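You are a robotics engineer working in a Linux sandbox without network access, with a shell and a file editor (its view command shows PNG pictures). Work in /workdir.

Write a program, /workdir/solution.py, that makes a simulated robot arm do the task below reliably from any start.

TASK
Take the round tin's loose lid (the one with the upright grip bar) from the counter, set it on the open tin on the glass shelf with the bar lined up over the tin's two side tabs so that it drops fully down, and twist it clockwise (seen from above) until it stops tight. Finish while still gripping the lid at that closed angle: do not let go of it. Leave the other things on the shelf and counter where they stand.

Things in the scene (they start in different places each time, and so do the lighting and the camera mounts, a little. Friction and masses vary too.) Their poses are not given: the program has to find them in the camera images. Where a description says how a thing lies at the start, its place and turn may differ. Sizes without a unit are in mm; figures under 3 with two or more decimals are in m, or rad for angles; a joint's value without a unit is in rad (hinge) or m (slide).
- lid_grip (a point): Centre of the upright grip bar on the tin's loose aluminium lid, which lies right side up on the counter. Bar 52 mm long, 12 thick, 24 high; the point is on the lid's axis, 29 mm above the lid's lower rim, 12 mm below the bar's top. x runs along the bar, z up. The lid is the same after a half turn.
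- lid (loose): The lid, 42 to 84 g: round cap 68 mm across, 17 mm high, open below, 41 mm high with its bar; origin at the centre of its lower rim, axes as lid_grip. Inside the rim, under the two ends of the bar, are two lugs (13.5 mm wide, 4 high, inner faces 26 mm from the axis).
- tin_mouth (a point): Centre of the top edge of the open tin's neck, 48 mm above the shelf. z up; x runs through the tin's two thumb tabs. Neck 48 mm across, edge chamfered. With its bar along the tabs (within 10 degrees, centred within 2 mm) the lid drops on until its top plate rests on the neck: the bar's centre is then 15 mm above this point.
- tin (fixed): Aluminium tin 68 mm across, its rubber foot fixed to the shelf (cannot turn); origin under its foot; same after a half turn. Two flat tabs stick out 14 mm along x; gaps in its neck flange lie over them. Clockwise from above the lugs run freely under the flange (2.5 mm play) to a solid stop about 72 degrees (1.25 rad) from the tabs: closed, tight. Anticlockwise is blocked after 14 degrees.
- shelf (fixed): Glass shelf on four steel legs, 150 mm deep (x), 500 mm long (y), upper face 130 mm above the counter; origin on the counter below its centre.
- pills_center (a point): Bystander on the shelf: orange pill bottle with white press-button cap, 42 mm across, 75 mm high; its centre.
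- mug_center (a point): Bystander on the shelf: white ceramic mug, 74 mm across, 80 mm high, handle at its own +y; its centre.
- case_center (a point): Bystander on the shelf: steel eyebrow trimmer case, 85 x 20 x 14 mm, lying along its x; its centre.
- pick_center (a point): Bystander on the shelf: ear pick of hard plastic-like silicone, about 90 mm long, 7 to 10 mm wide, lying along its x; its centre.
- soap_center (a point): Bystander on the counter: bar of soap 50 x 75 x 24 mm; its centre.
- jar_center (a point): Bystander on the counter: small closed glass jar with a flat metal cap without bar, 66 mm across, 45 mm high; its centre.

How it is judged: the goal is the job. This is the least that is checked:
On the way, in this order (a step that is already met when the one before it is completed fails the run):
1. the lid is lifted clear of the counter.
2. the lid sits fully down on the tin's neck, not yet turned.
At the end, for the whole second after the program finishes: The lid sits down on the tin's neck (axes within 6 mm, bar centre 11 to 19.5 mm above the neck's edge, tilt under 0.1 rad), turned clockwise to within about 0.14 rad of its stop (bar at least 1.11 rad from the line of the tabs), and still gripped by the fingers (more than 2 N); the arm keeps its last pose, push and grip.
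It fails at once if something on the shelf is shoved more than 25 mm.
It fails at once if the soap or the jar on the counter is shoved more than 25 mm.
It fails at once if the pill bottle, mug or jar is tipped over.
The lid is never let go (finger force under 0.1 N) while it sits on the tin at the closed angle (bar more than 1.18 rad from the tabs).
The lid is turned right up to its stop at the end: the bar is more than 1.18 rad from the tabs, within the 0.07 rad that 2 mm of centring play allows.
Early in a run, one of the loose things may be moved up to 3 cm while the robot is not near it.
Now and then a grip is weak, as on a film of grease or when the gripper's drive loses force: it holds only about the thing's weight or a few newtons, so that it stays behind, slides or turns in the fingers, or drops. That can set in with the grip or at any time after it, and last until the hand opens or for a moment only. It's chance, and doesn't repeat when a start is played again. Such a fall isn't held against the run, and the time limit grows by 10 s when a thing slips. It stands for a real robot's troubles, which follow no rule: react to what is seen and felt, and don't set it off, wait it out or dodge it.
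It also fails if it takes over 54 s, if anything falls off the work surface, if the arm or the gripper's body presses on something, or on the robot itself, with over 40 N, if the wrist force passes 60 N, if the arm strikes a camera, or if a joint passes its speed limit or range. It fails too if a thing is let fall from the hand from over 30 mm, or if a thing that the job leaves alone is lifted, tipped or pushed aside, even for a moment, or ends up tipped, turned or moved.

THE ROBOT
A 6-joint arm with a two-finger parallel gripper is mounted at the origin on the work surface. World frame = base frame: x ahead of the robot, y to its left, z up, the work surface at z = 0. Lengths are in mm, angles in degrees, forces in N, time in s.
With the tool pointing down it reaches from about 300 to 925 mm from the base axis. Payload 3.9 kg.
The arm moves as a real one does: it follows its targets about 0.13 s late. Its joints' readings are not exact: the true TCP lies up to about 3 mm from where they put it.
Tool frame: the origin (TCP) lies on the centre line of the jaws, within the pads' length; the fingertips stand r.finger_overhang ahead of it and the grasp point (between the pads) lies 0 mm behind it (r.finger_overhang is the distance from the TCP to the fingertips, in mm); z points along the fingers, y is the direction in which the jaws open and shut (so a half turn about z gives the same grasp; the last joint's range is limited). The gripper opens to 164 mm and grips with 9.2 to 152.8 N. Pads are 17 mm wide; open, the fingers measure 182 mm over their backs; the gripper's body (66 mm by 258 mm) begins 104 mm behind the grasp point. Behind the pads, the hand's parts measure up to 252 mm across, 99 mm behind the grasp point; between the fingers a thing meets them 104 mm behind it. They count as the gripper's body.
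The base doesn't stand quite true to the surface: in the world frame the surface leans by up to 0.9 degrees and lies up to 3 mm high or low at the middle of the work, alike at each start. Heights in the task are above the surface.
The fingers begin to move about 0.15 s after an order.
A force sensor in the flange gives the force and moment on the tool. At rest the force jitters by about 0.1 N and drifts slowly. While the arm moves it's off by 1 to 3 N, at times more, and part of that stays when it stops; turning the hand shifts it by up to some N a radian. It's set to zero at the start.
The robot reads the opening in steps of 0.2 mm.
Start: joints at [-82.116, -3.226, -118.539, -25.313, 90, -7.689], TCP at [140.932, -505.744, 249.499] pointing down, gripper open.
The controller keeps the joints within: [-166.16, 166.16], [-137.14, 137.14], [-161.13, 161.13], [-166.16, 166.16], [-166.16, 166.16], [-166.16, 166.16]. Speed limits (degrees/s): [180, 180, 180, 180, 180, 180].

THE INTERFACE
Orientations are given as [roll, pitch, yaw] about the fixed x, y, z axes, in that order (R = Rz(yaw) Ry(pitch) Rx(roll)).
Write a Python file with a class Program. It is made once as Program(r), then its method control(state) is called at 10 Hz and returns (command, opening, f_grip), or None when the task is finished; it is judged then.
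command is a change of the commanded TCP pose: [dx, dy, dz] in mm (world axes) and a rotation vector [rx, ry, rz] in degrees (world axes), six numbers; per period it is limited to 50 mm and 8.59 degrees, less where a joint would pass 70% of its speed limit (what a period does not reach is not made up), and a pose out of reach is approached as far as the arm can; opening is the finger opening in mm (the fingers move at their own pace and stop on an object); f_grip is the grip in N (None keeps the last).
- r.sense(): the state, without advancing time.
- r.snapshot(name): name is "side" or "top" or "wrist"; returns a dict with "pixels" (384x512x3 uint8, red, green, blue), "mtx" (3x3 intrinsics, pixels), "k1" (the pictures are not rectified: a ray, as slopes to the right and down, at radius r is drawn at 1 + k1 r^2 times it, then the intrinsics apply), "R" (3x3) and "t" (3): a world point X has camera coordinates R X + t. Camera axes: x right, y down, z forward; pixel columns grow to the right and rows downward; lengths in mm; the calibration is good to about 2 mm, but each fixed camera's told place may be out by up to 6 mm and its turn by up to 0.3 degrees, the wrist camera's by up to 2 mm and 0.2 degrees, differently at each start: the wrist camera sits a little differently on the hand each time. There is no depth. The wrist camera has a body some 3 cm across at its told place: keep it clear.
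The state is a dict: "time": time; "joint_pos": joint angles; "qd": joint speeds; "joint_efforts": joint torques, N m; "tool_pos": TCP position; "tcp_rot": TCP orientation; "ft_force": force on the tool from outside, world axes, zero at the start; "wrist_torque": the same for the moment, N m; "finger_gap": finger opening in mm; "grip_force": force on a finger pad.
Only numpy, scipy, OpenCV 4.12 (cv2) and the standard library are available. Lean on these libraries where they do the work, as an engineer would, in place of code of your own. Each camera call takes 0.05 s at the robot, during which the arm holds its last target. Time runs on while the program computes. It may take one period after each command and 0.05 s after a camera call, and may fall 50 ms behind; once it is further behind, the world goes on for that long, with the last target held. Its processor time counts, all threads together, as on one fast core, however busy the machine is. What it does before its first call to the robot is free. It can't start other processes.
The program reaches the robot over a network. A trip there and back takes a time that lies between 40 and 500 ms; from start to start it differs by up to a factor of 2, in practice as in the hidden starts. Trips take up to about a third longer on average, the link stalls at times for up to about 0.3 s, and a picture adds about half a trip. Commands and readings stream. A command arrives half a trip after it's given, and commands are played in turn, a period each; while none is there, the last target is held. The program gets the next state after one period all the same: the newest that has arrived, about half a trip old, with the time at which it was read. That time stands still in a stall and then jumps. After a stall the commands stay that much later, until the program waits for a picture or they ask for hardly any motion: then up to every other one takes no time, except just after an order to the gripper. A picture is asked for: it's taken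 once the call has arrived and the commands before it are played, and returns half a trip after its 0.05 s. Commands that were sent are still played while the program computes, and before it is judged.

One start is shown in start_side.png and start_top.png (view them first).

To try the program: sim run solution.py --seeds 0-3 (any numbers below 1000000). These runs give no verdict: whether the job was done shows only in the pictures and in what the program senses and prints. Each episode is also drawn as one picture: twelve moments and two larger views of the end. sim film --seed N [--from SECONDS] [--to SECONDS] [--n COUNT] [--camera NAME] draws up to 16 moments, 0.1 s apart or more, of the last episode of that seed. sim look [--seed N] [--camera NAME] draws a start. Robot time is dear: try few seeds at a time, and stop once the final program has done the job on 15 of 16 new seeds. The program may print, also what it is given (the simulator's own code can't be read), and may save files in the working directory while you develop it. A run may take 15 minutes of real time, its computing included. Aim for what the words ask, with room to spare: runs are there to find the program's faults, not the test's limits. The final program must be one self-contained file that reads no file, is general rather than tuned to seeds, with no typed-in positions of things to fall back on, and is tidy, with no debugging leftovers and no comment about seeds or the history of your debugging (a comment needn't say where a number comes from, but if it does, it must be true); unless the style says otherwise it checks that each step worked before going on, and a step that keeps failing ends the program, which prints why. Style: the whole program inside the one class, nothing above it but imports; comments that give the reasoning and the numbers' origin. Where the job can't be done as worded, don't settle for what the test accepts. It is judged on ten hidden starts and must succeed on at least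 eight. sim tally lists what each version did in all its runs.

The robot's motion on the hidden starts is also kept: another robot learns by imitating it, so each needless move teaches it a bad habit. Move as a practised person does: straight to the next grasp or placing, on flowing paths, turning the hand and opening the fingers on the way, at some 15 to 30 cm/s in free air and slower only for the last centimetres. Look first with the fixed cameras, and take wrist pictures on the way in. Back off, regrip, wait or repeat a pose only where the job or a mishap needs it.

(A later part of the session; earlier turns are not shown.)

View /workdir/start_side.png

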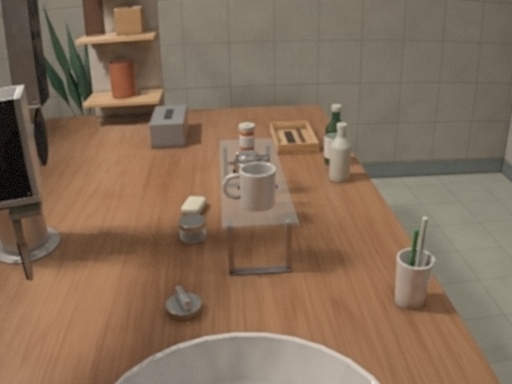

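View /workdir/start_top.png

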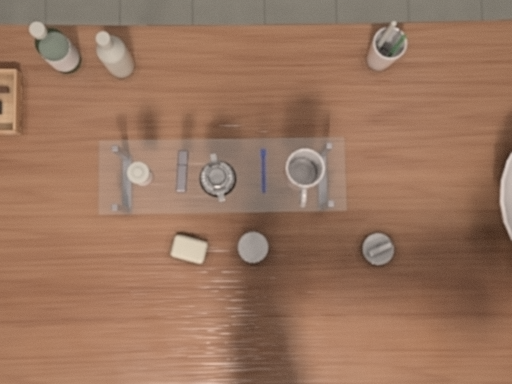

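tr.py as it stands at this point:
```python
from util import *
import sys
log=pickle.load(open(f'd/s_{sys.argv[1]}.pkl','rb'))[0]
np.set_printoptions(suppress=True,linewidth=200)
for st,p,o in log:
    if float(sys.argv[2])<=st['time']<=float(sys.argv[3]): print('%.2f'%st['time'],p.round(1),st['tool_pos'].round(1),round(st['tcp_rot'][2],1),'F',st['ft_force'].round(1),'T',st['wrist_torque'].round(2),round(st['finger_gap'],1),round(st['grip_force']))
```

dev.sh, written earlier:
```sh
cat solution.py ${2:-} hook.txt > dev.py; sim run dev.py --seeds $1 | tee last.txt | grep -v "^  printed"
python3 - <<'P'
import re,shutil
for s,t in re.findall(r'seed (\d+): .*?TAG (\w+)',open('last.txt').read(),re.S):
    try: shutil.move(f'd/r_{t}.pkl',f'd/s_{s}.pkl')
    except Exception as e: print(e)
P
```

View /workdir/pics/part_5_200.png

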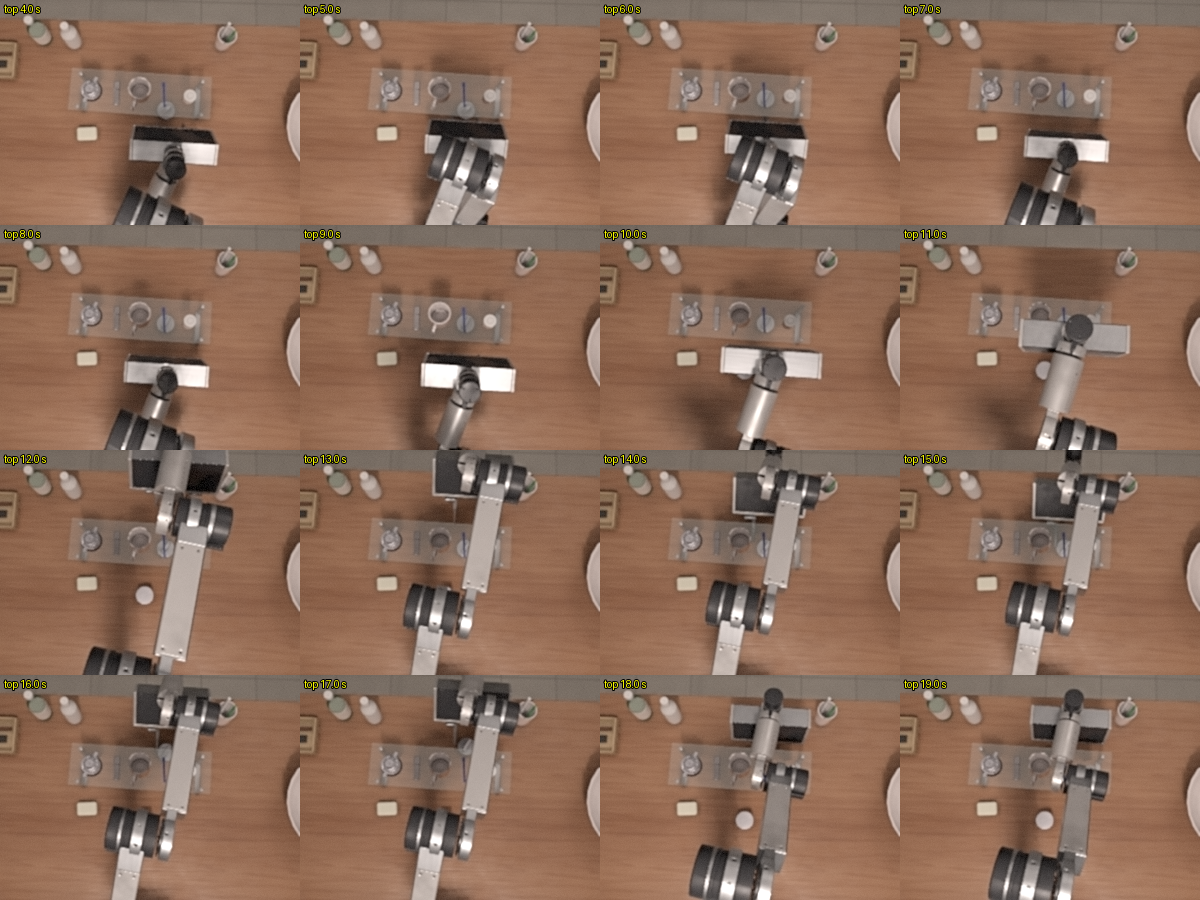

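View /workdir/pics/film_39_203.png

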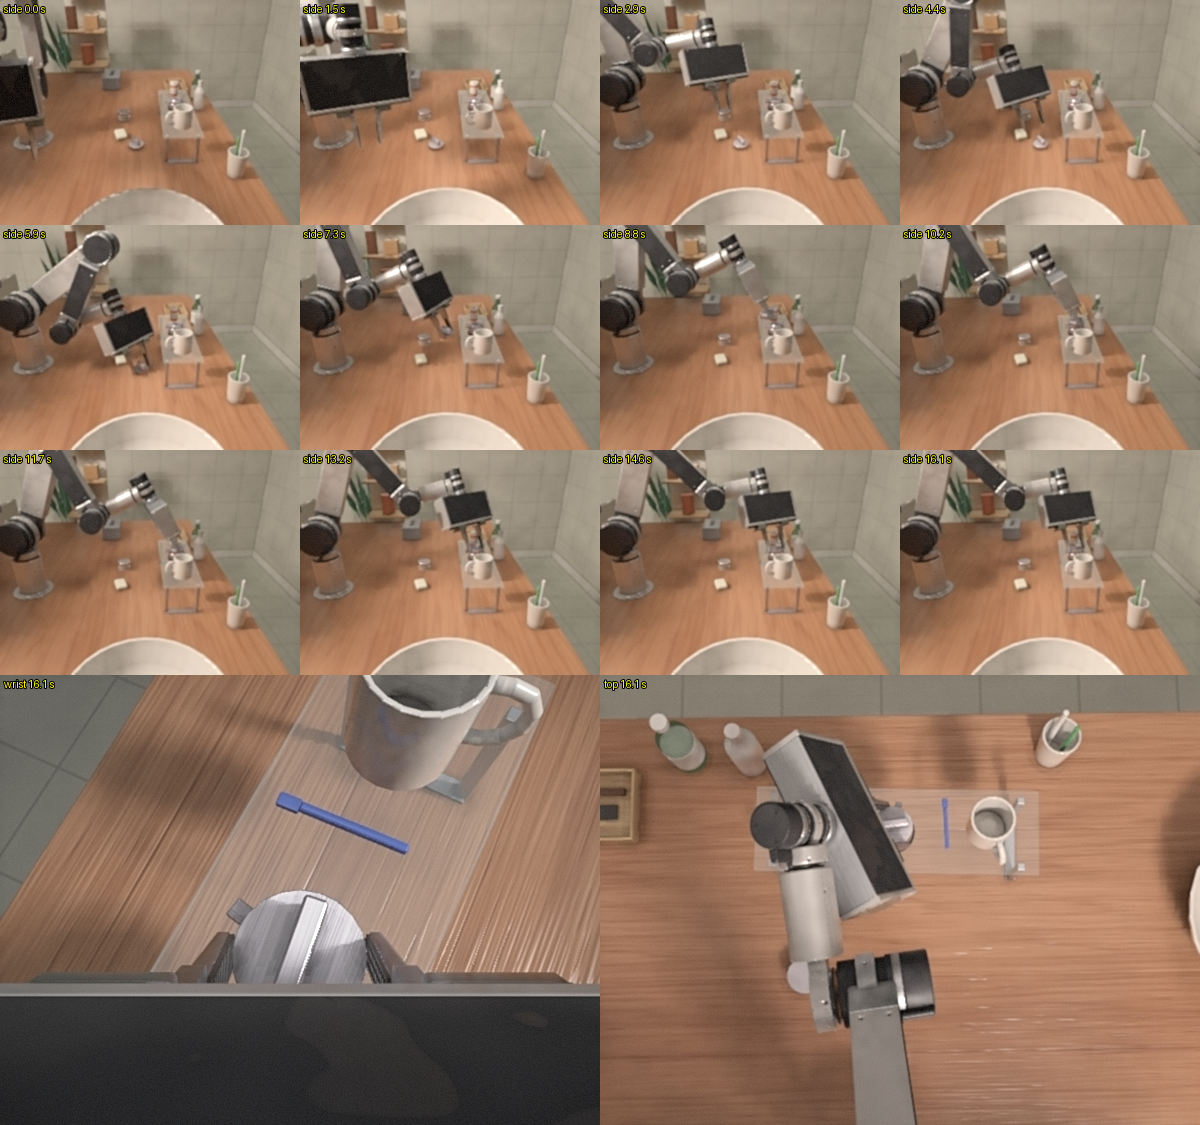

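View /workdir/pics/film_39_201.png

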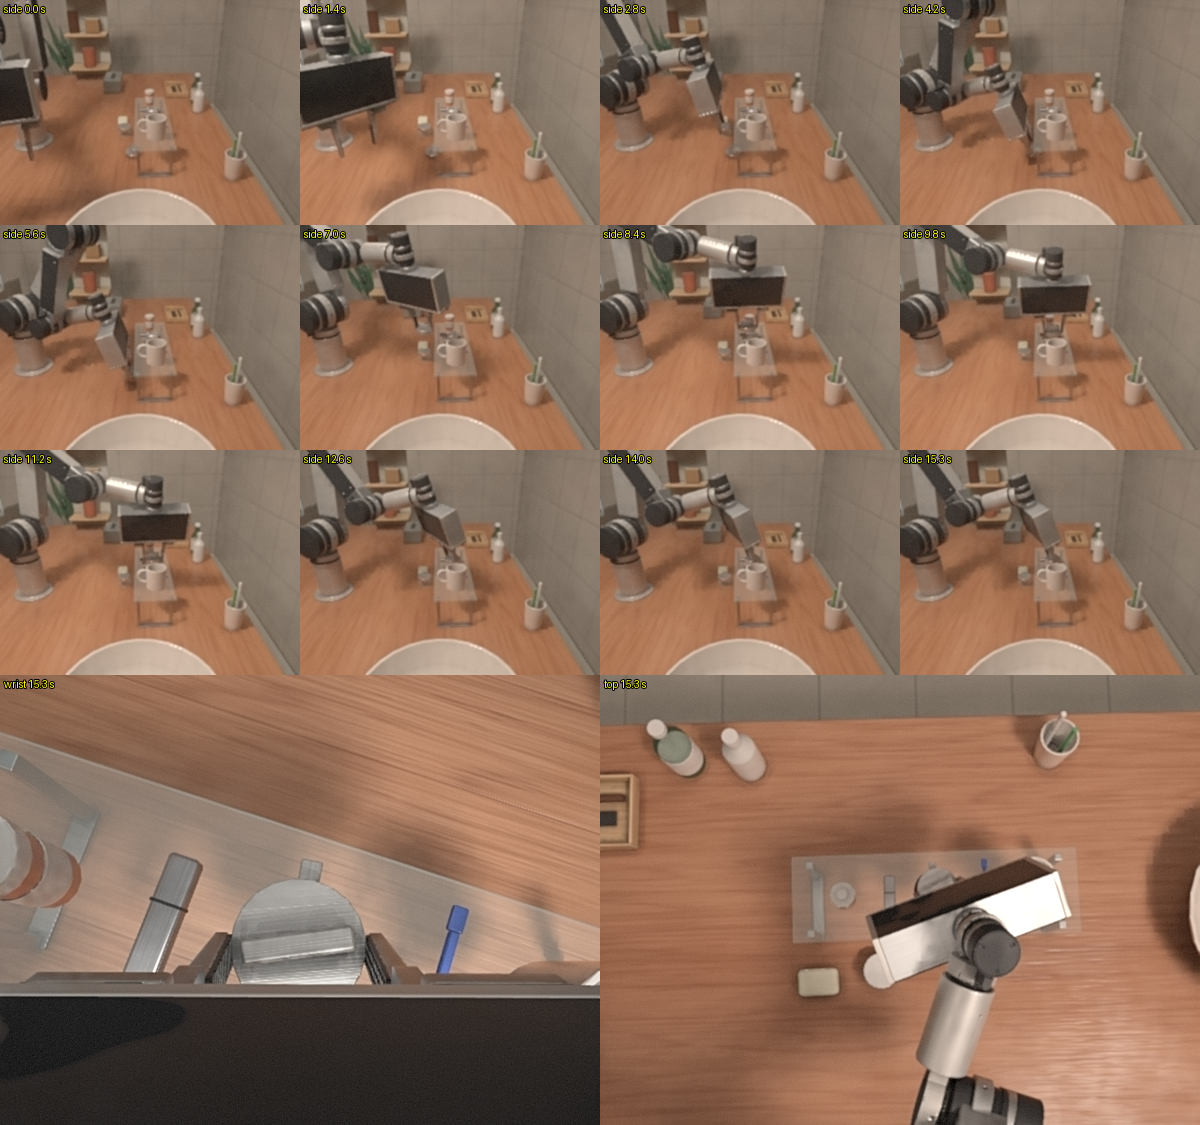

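```bash
cd /workdir && for s in 200 201 202 203; do sim film --seed $s --from 0 --to 15 --n 4 --camera top; done; ls -t pics | head -4; python3 - <<'E'
import cv2,glob,numpy as np,os
fs=sorted(glob.glob('pics/part_*_20[0-3].png'),key=os.path.getmtime)[-4:]
ims=[cv2.imread(f) for f in fs]; print([i.shape for i in ims])
cv2.imwrite('v.png',np.vstack(ims))
E
```

View /workdir/v.png

```text
picture: /workdir/pics/part_6_200.png
picture: /workdir/pics/part_7_201.png
picture: /workdir/pics/part_8_202.png
picture: /workdir/pics/part_9_203.png
part_9_203.png
part_8_202.png
part_7_201.png
part_6_200.png
[(900, 1200, 3), (900, 1200, 3), (900, 1200, 3), (900, 1200, 3)]
```

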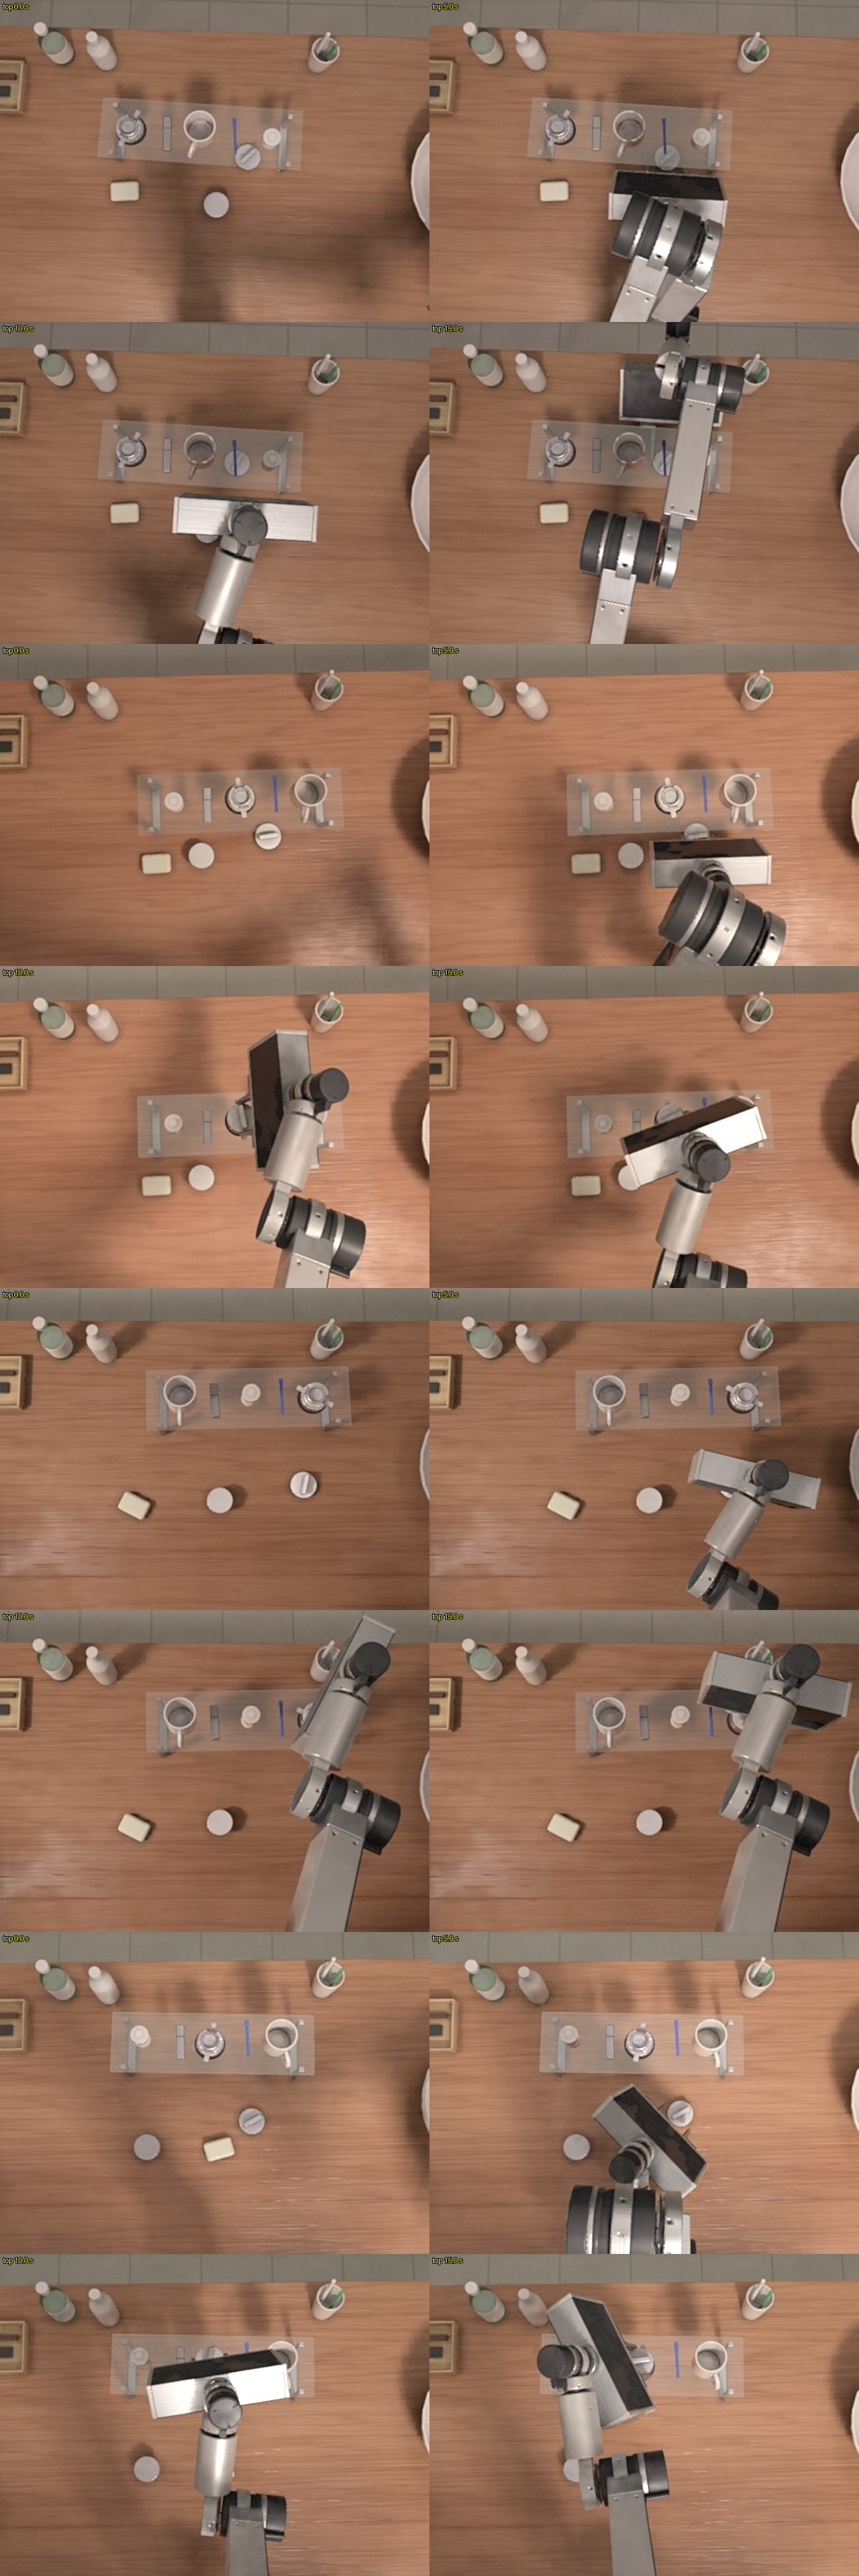

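```bash
cd /workdir && sim film --seed 200 --from 3.8 --to 8.3 --n 16 --camera side; cp $(ls -t pics/part_*_200.png | head -1) v1.png; sim film --seed 200 --from 4.6 --to 7.6 --n 16 --camera wrist;  cp $(ls -t pics/part_*_200.png | head -1) v2.png; bash dev.sh 200 | grep -vE "TAG|drawn"; python3 tr.py 200 4.5 9.5 | cut -c1-150
```

View /workdir/v1.png

View /workdir/v2.png

```text
picture: /workdir/pics/part_10_200.png
picture: /workdir/pics/part_11_200.png
seed 200: ran (20.96 s, 0.28 s of it while the program computed)
  peaks (forces smoothed over 0.04 s; joint_speed as a share of its limit): {'wrist_N': 19.36, 'joint_speed': 0.53}
      0.0 s  lid at [ 563. -104.    3.  132.], tin at [606. 192.   2. 154.]
      0.0 s     shelf [603.   21.    2.3  -2.2]
      3.1 s     fit lid [566.29 -68.36   4.01   1.61] 0.35
      3.1 s     bar 88.5
      3.1 s     shelf [608.   21.    2.3  -2.2]
      4.0 s     fit lid [565.94 -69.08   2.97   2.4 ] 0.37
      4.0 s     bar 88.5
      4.0 s     shelf [607.5  21.    2.3  -2.2]
      5.0 s  edge grip at [541. -68.  22.  -2.  30.], 11 mm clear
      7.0 s     fit lid [489.88 -64.03   3.2    0.69] 0.48
      7.0 s     bar 132.5
      7.0 s     shelf [607.5  21.    2.3  -2.2]
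      9.0 s     fit lid [490.17 -63.69   2.62   0.85] 0.47
      9.0 s     bar 132.0
      9.0 s     shelf [607.5  21.    2.3  -2.2]
      9.9 s  cap grip at [490. -64.  19.  -2.   4.], 13 mm clear
     10.4 s     fit lid [ -0.47   2.53 -16.87 -43.68] 0.10
     10.4 s     bar -45.8
     13.1 s     fit lid [ -0.96   2.39 -18.55 -43.88] 0.16
     13.1 s     bar -45.8
     13.1 s     fit tin [609.49 202.32   1.4  155.38] 0.24
     16.4 s  lid down, -0.6 mm from the seat as seen, slid 0.0 mm
     19.3 s     fit lid [ -0.46   2.45 -17.91 -43.74] 0.16
     19.3 s     bar -45.8
     19.3 s  lid turned 73.3 degrees; stop felt: True; slipped: False
1 run
4.60 [537.2 -68.   27.5  -2.2  29.6] [523.2 -71.3  50.9] -2.2 F [2.1 0.2 0.4] T [0.07 1.1  0.09] 84.0 0
4.70 [539.2 -68.   24.4  -2.2  29.8] [528.7 -68.7  42.3] -2.2 F [ 1.6 -0.5  0.5] T [0.09 1.14 0.08] 84.0 0
4.78 [540.3 -68.1  22.8  -2.2  29.9] [532.5 -68.3  36. ] -2.2 F [ 2.3 -0.   0.6] T [0.07 1.17 0.08] 84.0 0
4.90 [541.  -68.1  21.7  -2.2  30. ] [536.5 -68.3  29.3] -2.2 F [ 2.5 -0.6 -0.3] T [0.06 1.19 0.06] 84.0 0
4.99 [541.  -68.1  21.7  -2.2  30. ] [538.6 -68.3  26. ] -2.2 F [ 2.2 -1.2  0.4] T [0.05 1.19 0.06] 84.0 0
5.10 [541.  -68.1  21.7  -2.2  30. ] [540.1 -68.3  23.7] -2.2 F [ 2.7 -0.   0.2] T [0.03 1.2  0.06] 84.0 0
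5.19 [541.  -68.1  21.7  -2.2  30. ] [540.7 -68.3  22.6] -2.2 F [ 2.8 -0.4  0.6] T [0.03 1.2  0.08] 84.0 0
5.28 [541.  -68.1  21.7  -2.2  30. ] [541.  -68.3  22.3] -2.2 F [2.9 0.1 0.7] T [0.05 1.19 0.07] 81.6 0
5.39 [541.  -68.1  21.7  -2.2  30. ] [541.  -68.3  22.1] -2.2 F [ 2.7 -0.6  0.5] T [-0.08  1.2  -0.01] 67.9 0
5.50 [538.3 -68.   21.9  -2.2  29.4] [541.  -68.2  22.1] -2.2 F [ 3.1 -0.4  0.9] T [0.07 1.14 0.12] 59.2 20
5.60 [533.1 -67.8  22.1  -2.2  28.2] [541.1 -68.2  22. ] -2.2 F [ 3.  -0.4  1.2] T [0.08 1.12 0.1 ] 59.2 20
5.70 [525.2 -67.5  22.5  -2.2  26.5] [541.  -68.2  22.1] -2.2 F [ 3.1 -0.5  1.1] T [-0.01  1.03  0.06] 59.2 20
5.80 [514.7 -67.1  23.   -2.2  24.1] [538.7 -68.   22.1] -2.3 F [ 3.6 -0.5  2.3] T [0.   0.76 0.1 ] 59.2 20
5.89 [503.3 -66.6  23.6  -2.2  21.5] [534.2 -67.9  22.3] -2.3 F [ 3.4 -0.1  2.4] T [0.01 0.74 0.08] 59.2 20
6.00 [491.9 -66.2  24.1  -2.2  18.9] [526.3 -67.7  22.7] -2.3 F [ 3.3 -0.3  1.5] T [-0.    0.79  0.08] 59.2 20
6.10 [481.4 -65.8  24.6  -2.2  16.5] [516.6 -67.3  23.1] -2.3 F [ 3.  -0.2  0.8] T [0.02 0.83 0.08] 59.0 20
6.18 [473.5 -65.4  24.9  -2.2  14.7] [507.6 -67.   23.5] -2.3 F [2.3 0.2 0.3] T [0.01 0.84 0.06] 59.0 20
6.30 [468.3 -65.2  25.2  -2.2  13.6] [494.6 -66.5  24.1] -2.3 F [ 2.3 -0.6 -1. ] T [0.05 0.76 0.08] 59.0 20
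6.40 [465.6 -65.1  25.3  -2.2  13. ] [484.3 -66.1  24.7] -2.3 F [ 1.2 -0.5 -0.4] T [0.05 0.69 0.06] 59.0 20
6.50 [465.6 -65.1  25.3  -2.2  13. ] [476.1 -65.7  25.1] -2.3 F [ 1.8 -0.3 -1. ] T [0.03 0.54 0.05] 59.0 20
6.59 [465.6 -65.1  25.3  -2.2  13. ] [470.8 -65.4  25.4] -2.3 F [ 1.8 -0.2  0.1] T [0.02 0.54 0.05] 59.0 20
6.70 [465.6 -65.1  25.3  -2.2  13. ] [467.3 -65.3  25.6] -2.3 F [ 1.6 -0.8 -0.2] T [0.04 0.48 0.05] 59.0 20
6.80 [465.6 -65.1  25.3  -2.2  13. ] [466.2 -65.3  25.6] -2.3 F [ 1.4 -0.5 -0.5] T [0.04 0.45 0.03] 59.0 20
6.90 [465.6 -65.1  25.3  -2.2  13. ] [465.9 -65.3  25.4] -2.3 F [ 1.1 -0.5 -0.3] T [0.02 0.52 0.04] 63.1 0
7.00 [459.9 -64.3  29.9  -2.2  12.4] [465.7 -65.3  25.4] -2.3 F [ 1.4 -0.6 -0.3] T [0.03 0.51 0.03] 76.4 0
7.28 [450.5 -62.9  37.9  -2.2  11.5] [465.7 -65.3  25.4] -2.2 F [ 1.1 -0.9 -0.4] T [0.01 0.5  0.04] 84.0 0
7.38 [437.  -60.8  50.2  -2.2  10.1] [464.  -64.9  26.7] -2.2 F [ 2.1 -0.4 -1.5] T [0.03 0.42 0.03] 84.0 0
7.47 [423.6 -58.8  64.8  -2.2   8.4] [459.  -63.9  30.7] -2.2 F [ 2.2 -0.1 -1. ] T [0.04 0.42 0.02] 86.8 0
7.57 [413.6 -57.1  79.3  -2.3   6.9] [450.  -62.4  38.8] -2.2 F [ 2.4 -0.1 -2. ] T [0.02 0.36 0.03] 87.9 0
7.67 [408.  -56.1  94.1  -2.2   5.4] [437.  -60.4  51.6] -2.2 F [ 1.3 -1.  -1.1] T [0.01 0.34 0.03] 87.9 0
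7.77 [410.8 -56.  111.1  -2.2   4. ] [426.1 -58.8  63.5] -2.2 F [ 1.3 -1.2 -0.1] T [0.08 0.39 0.04] 88.1 0
7.88 [431.1 -58.1 126.3  -2.2   3.1] [415.2 -57.2  77.2] -2.2 F [-0.1 -0.  -0.1] T [0.03 0.35 0.02] 88.1 0
7.97 [453.8 -60.7 132.3  -2.2   3.2] [410.1 -56.3  91. ] -2.2 F [-0.4 -0.  -0.9] T [0.06 0.37 0.02] 88.1 0
8.06 [470.9 -62.6 134.3  -2.3   3.5] [412.1 -56.3 103.9] -2.2 F [-2.6  0.2  0.2] T [0.09 0.52 0.  ] 88.1 0
8.17 [481.8 -63.7 134.8  -2.2   4. ] [427.9 -57.9 120.1] -2.2 F [-1.2 -0.5  1. ] T [0.04 0.2  0.01] 88.1 0
8.27 [482.5 -63.7 125.   -2.2   4. ] [447.8 -60.2 129.8] -2.2 F [-0.7 -1.   1.3] T [ 0.03  0.03 -0.  ] 88.1 0
8.38 [483.2 -63.8 113.2  -2.2   4. ] [466.  -62.3 133.7] -2.2 F [ 1.9 -0.5  1. ] T [ 0.03 -0.04  0.01] 88.1 0
8.47 [484.  -63.8 101.3  -2.2   4. ] [476.7 -63.6 132.7] -2.2 F [2.1 0.2 1.6] T [ 0.01 -0.05  0.01] 88.1 0
8.57 [484.8 -63.8  89.4  -2.2   4. ] [481.5 -64.2 125.8] -2.2 F [ 1.  -0.2  1.4] T [0.01 0.05 0.01] 88.1 0
8.67 [485.6 -63.9  77.6  -2.2   4. ] [483.1 -64.3 116.1] -2.2 F [ 0.9 -0.5  0.7] T [ 0.04  0.14 -0.  ] 88.1 0
8.78 [486.  -63.9  71.8  -2.2   4. ] [484.1 -64.4 103.5] -2.2 F [-0.1 -0.2  0.4] T [0.01 0.18 0.01] 88.1 0
9.03 [486.4 -63.9  66.1  -2.2   4. ] [485.1 -64.3  79.3] -2.2 F [ 0.5 -0.8 -0.9] T [0.02 0.17 0.03] 88.1 0
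9.14 [487.1 -63.8  57.3  -2.2   4. ] [485.9 -64.3  77.3] -2.2 F [ 0.5 -0.9  1.3] T [0.01 0.15 0.03] 88.1 0
9.24 [488.  -63.7  46.7  -2.2   4. ] [486.3 -64.2  72.9] -2.2 F [ 0.6 -0.6  0.7] T [0.01 0.17 0.01] 88.1 0
9.33 [488.8 -63.6  37.3  -2.2   4. ] [486.7 -64.2  67.3] -2.2 F [ 0.6 -0.8  0.5] T [0.02 0.16 0.02] 88.1 0
9.45 [489.3 -63.7  30.   -2.2   4. ] [487.5 -64.1  57.6] -2.2 F [0.2 0.3 0.7] T [0.   0.17 0.01] 88.1 0
```

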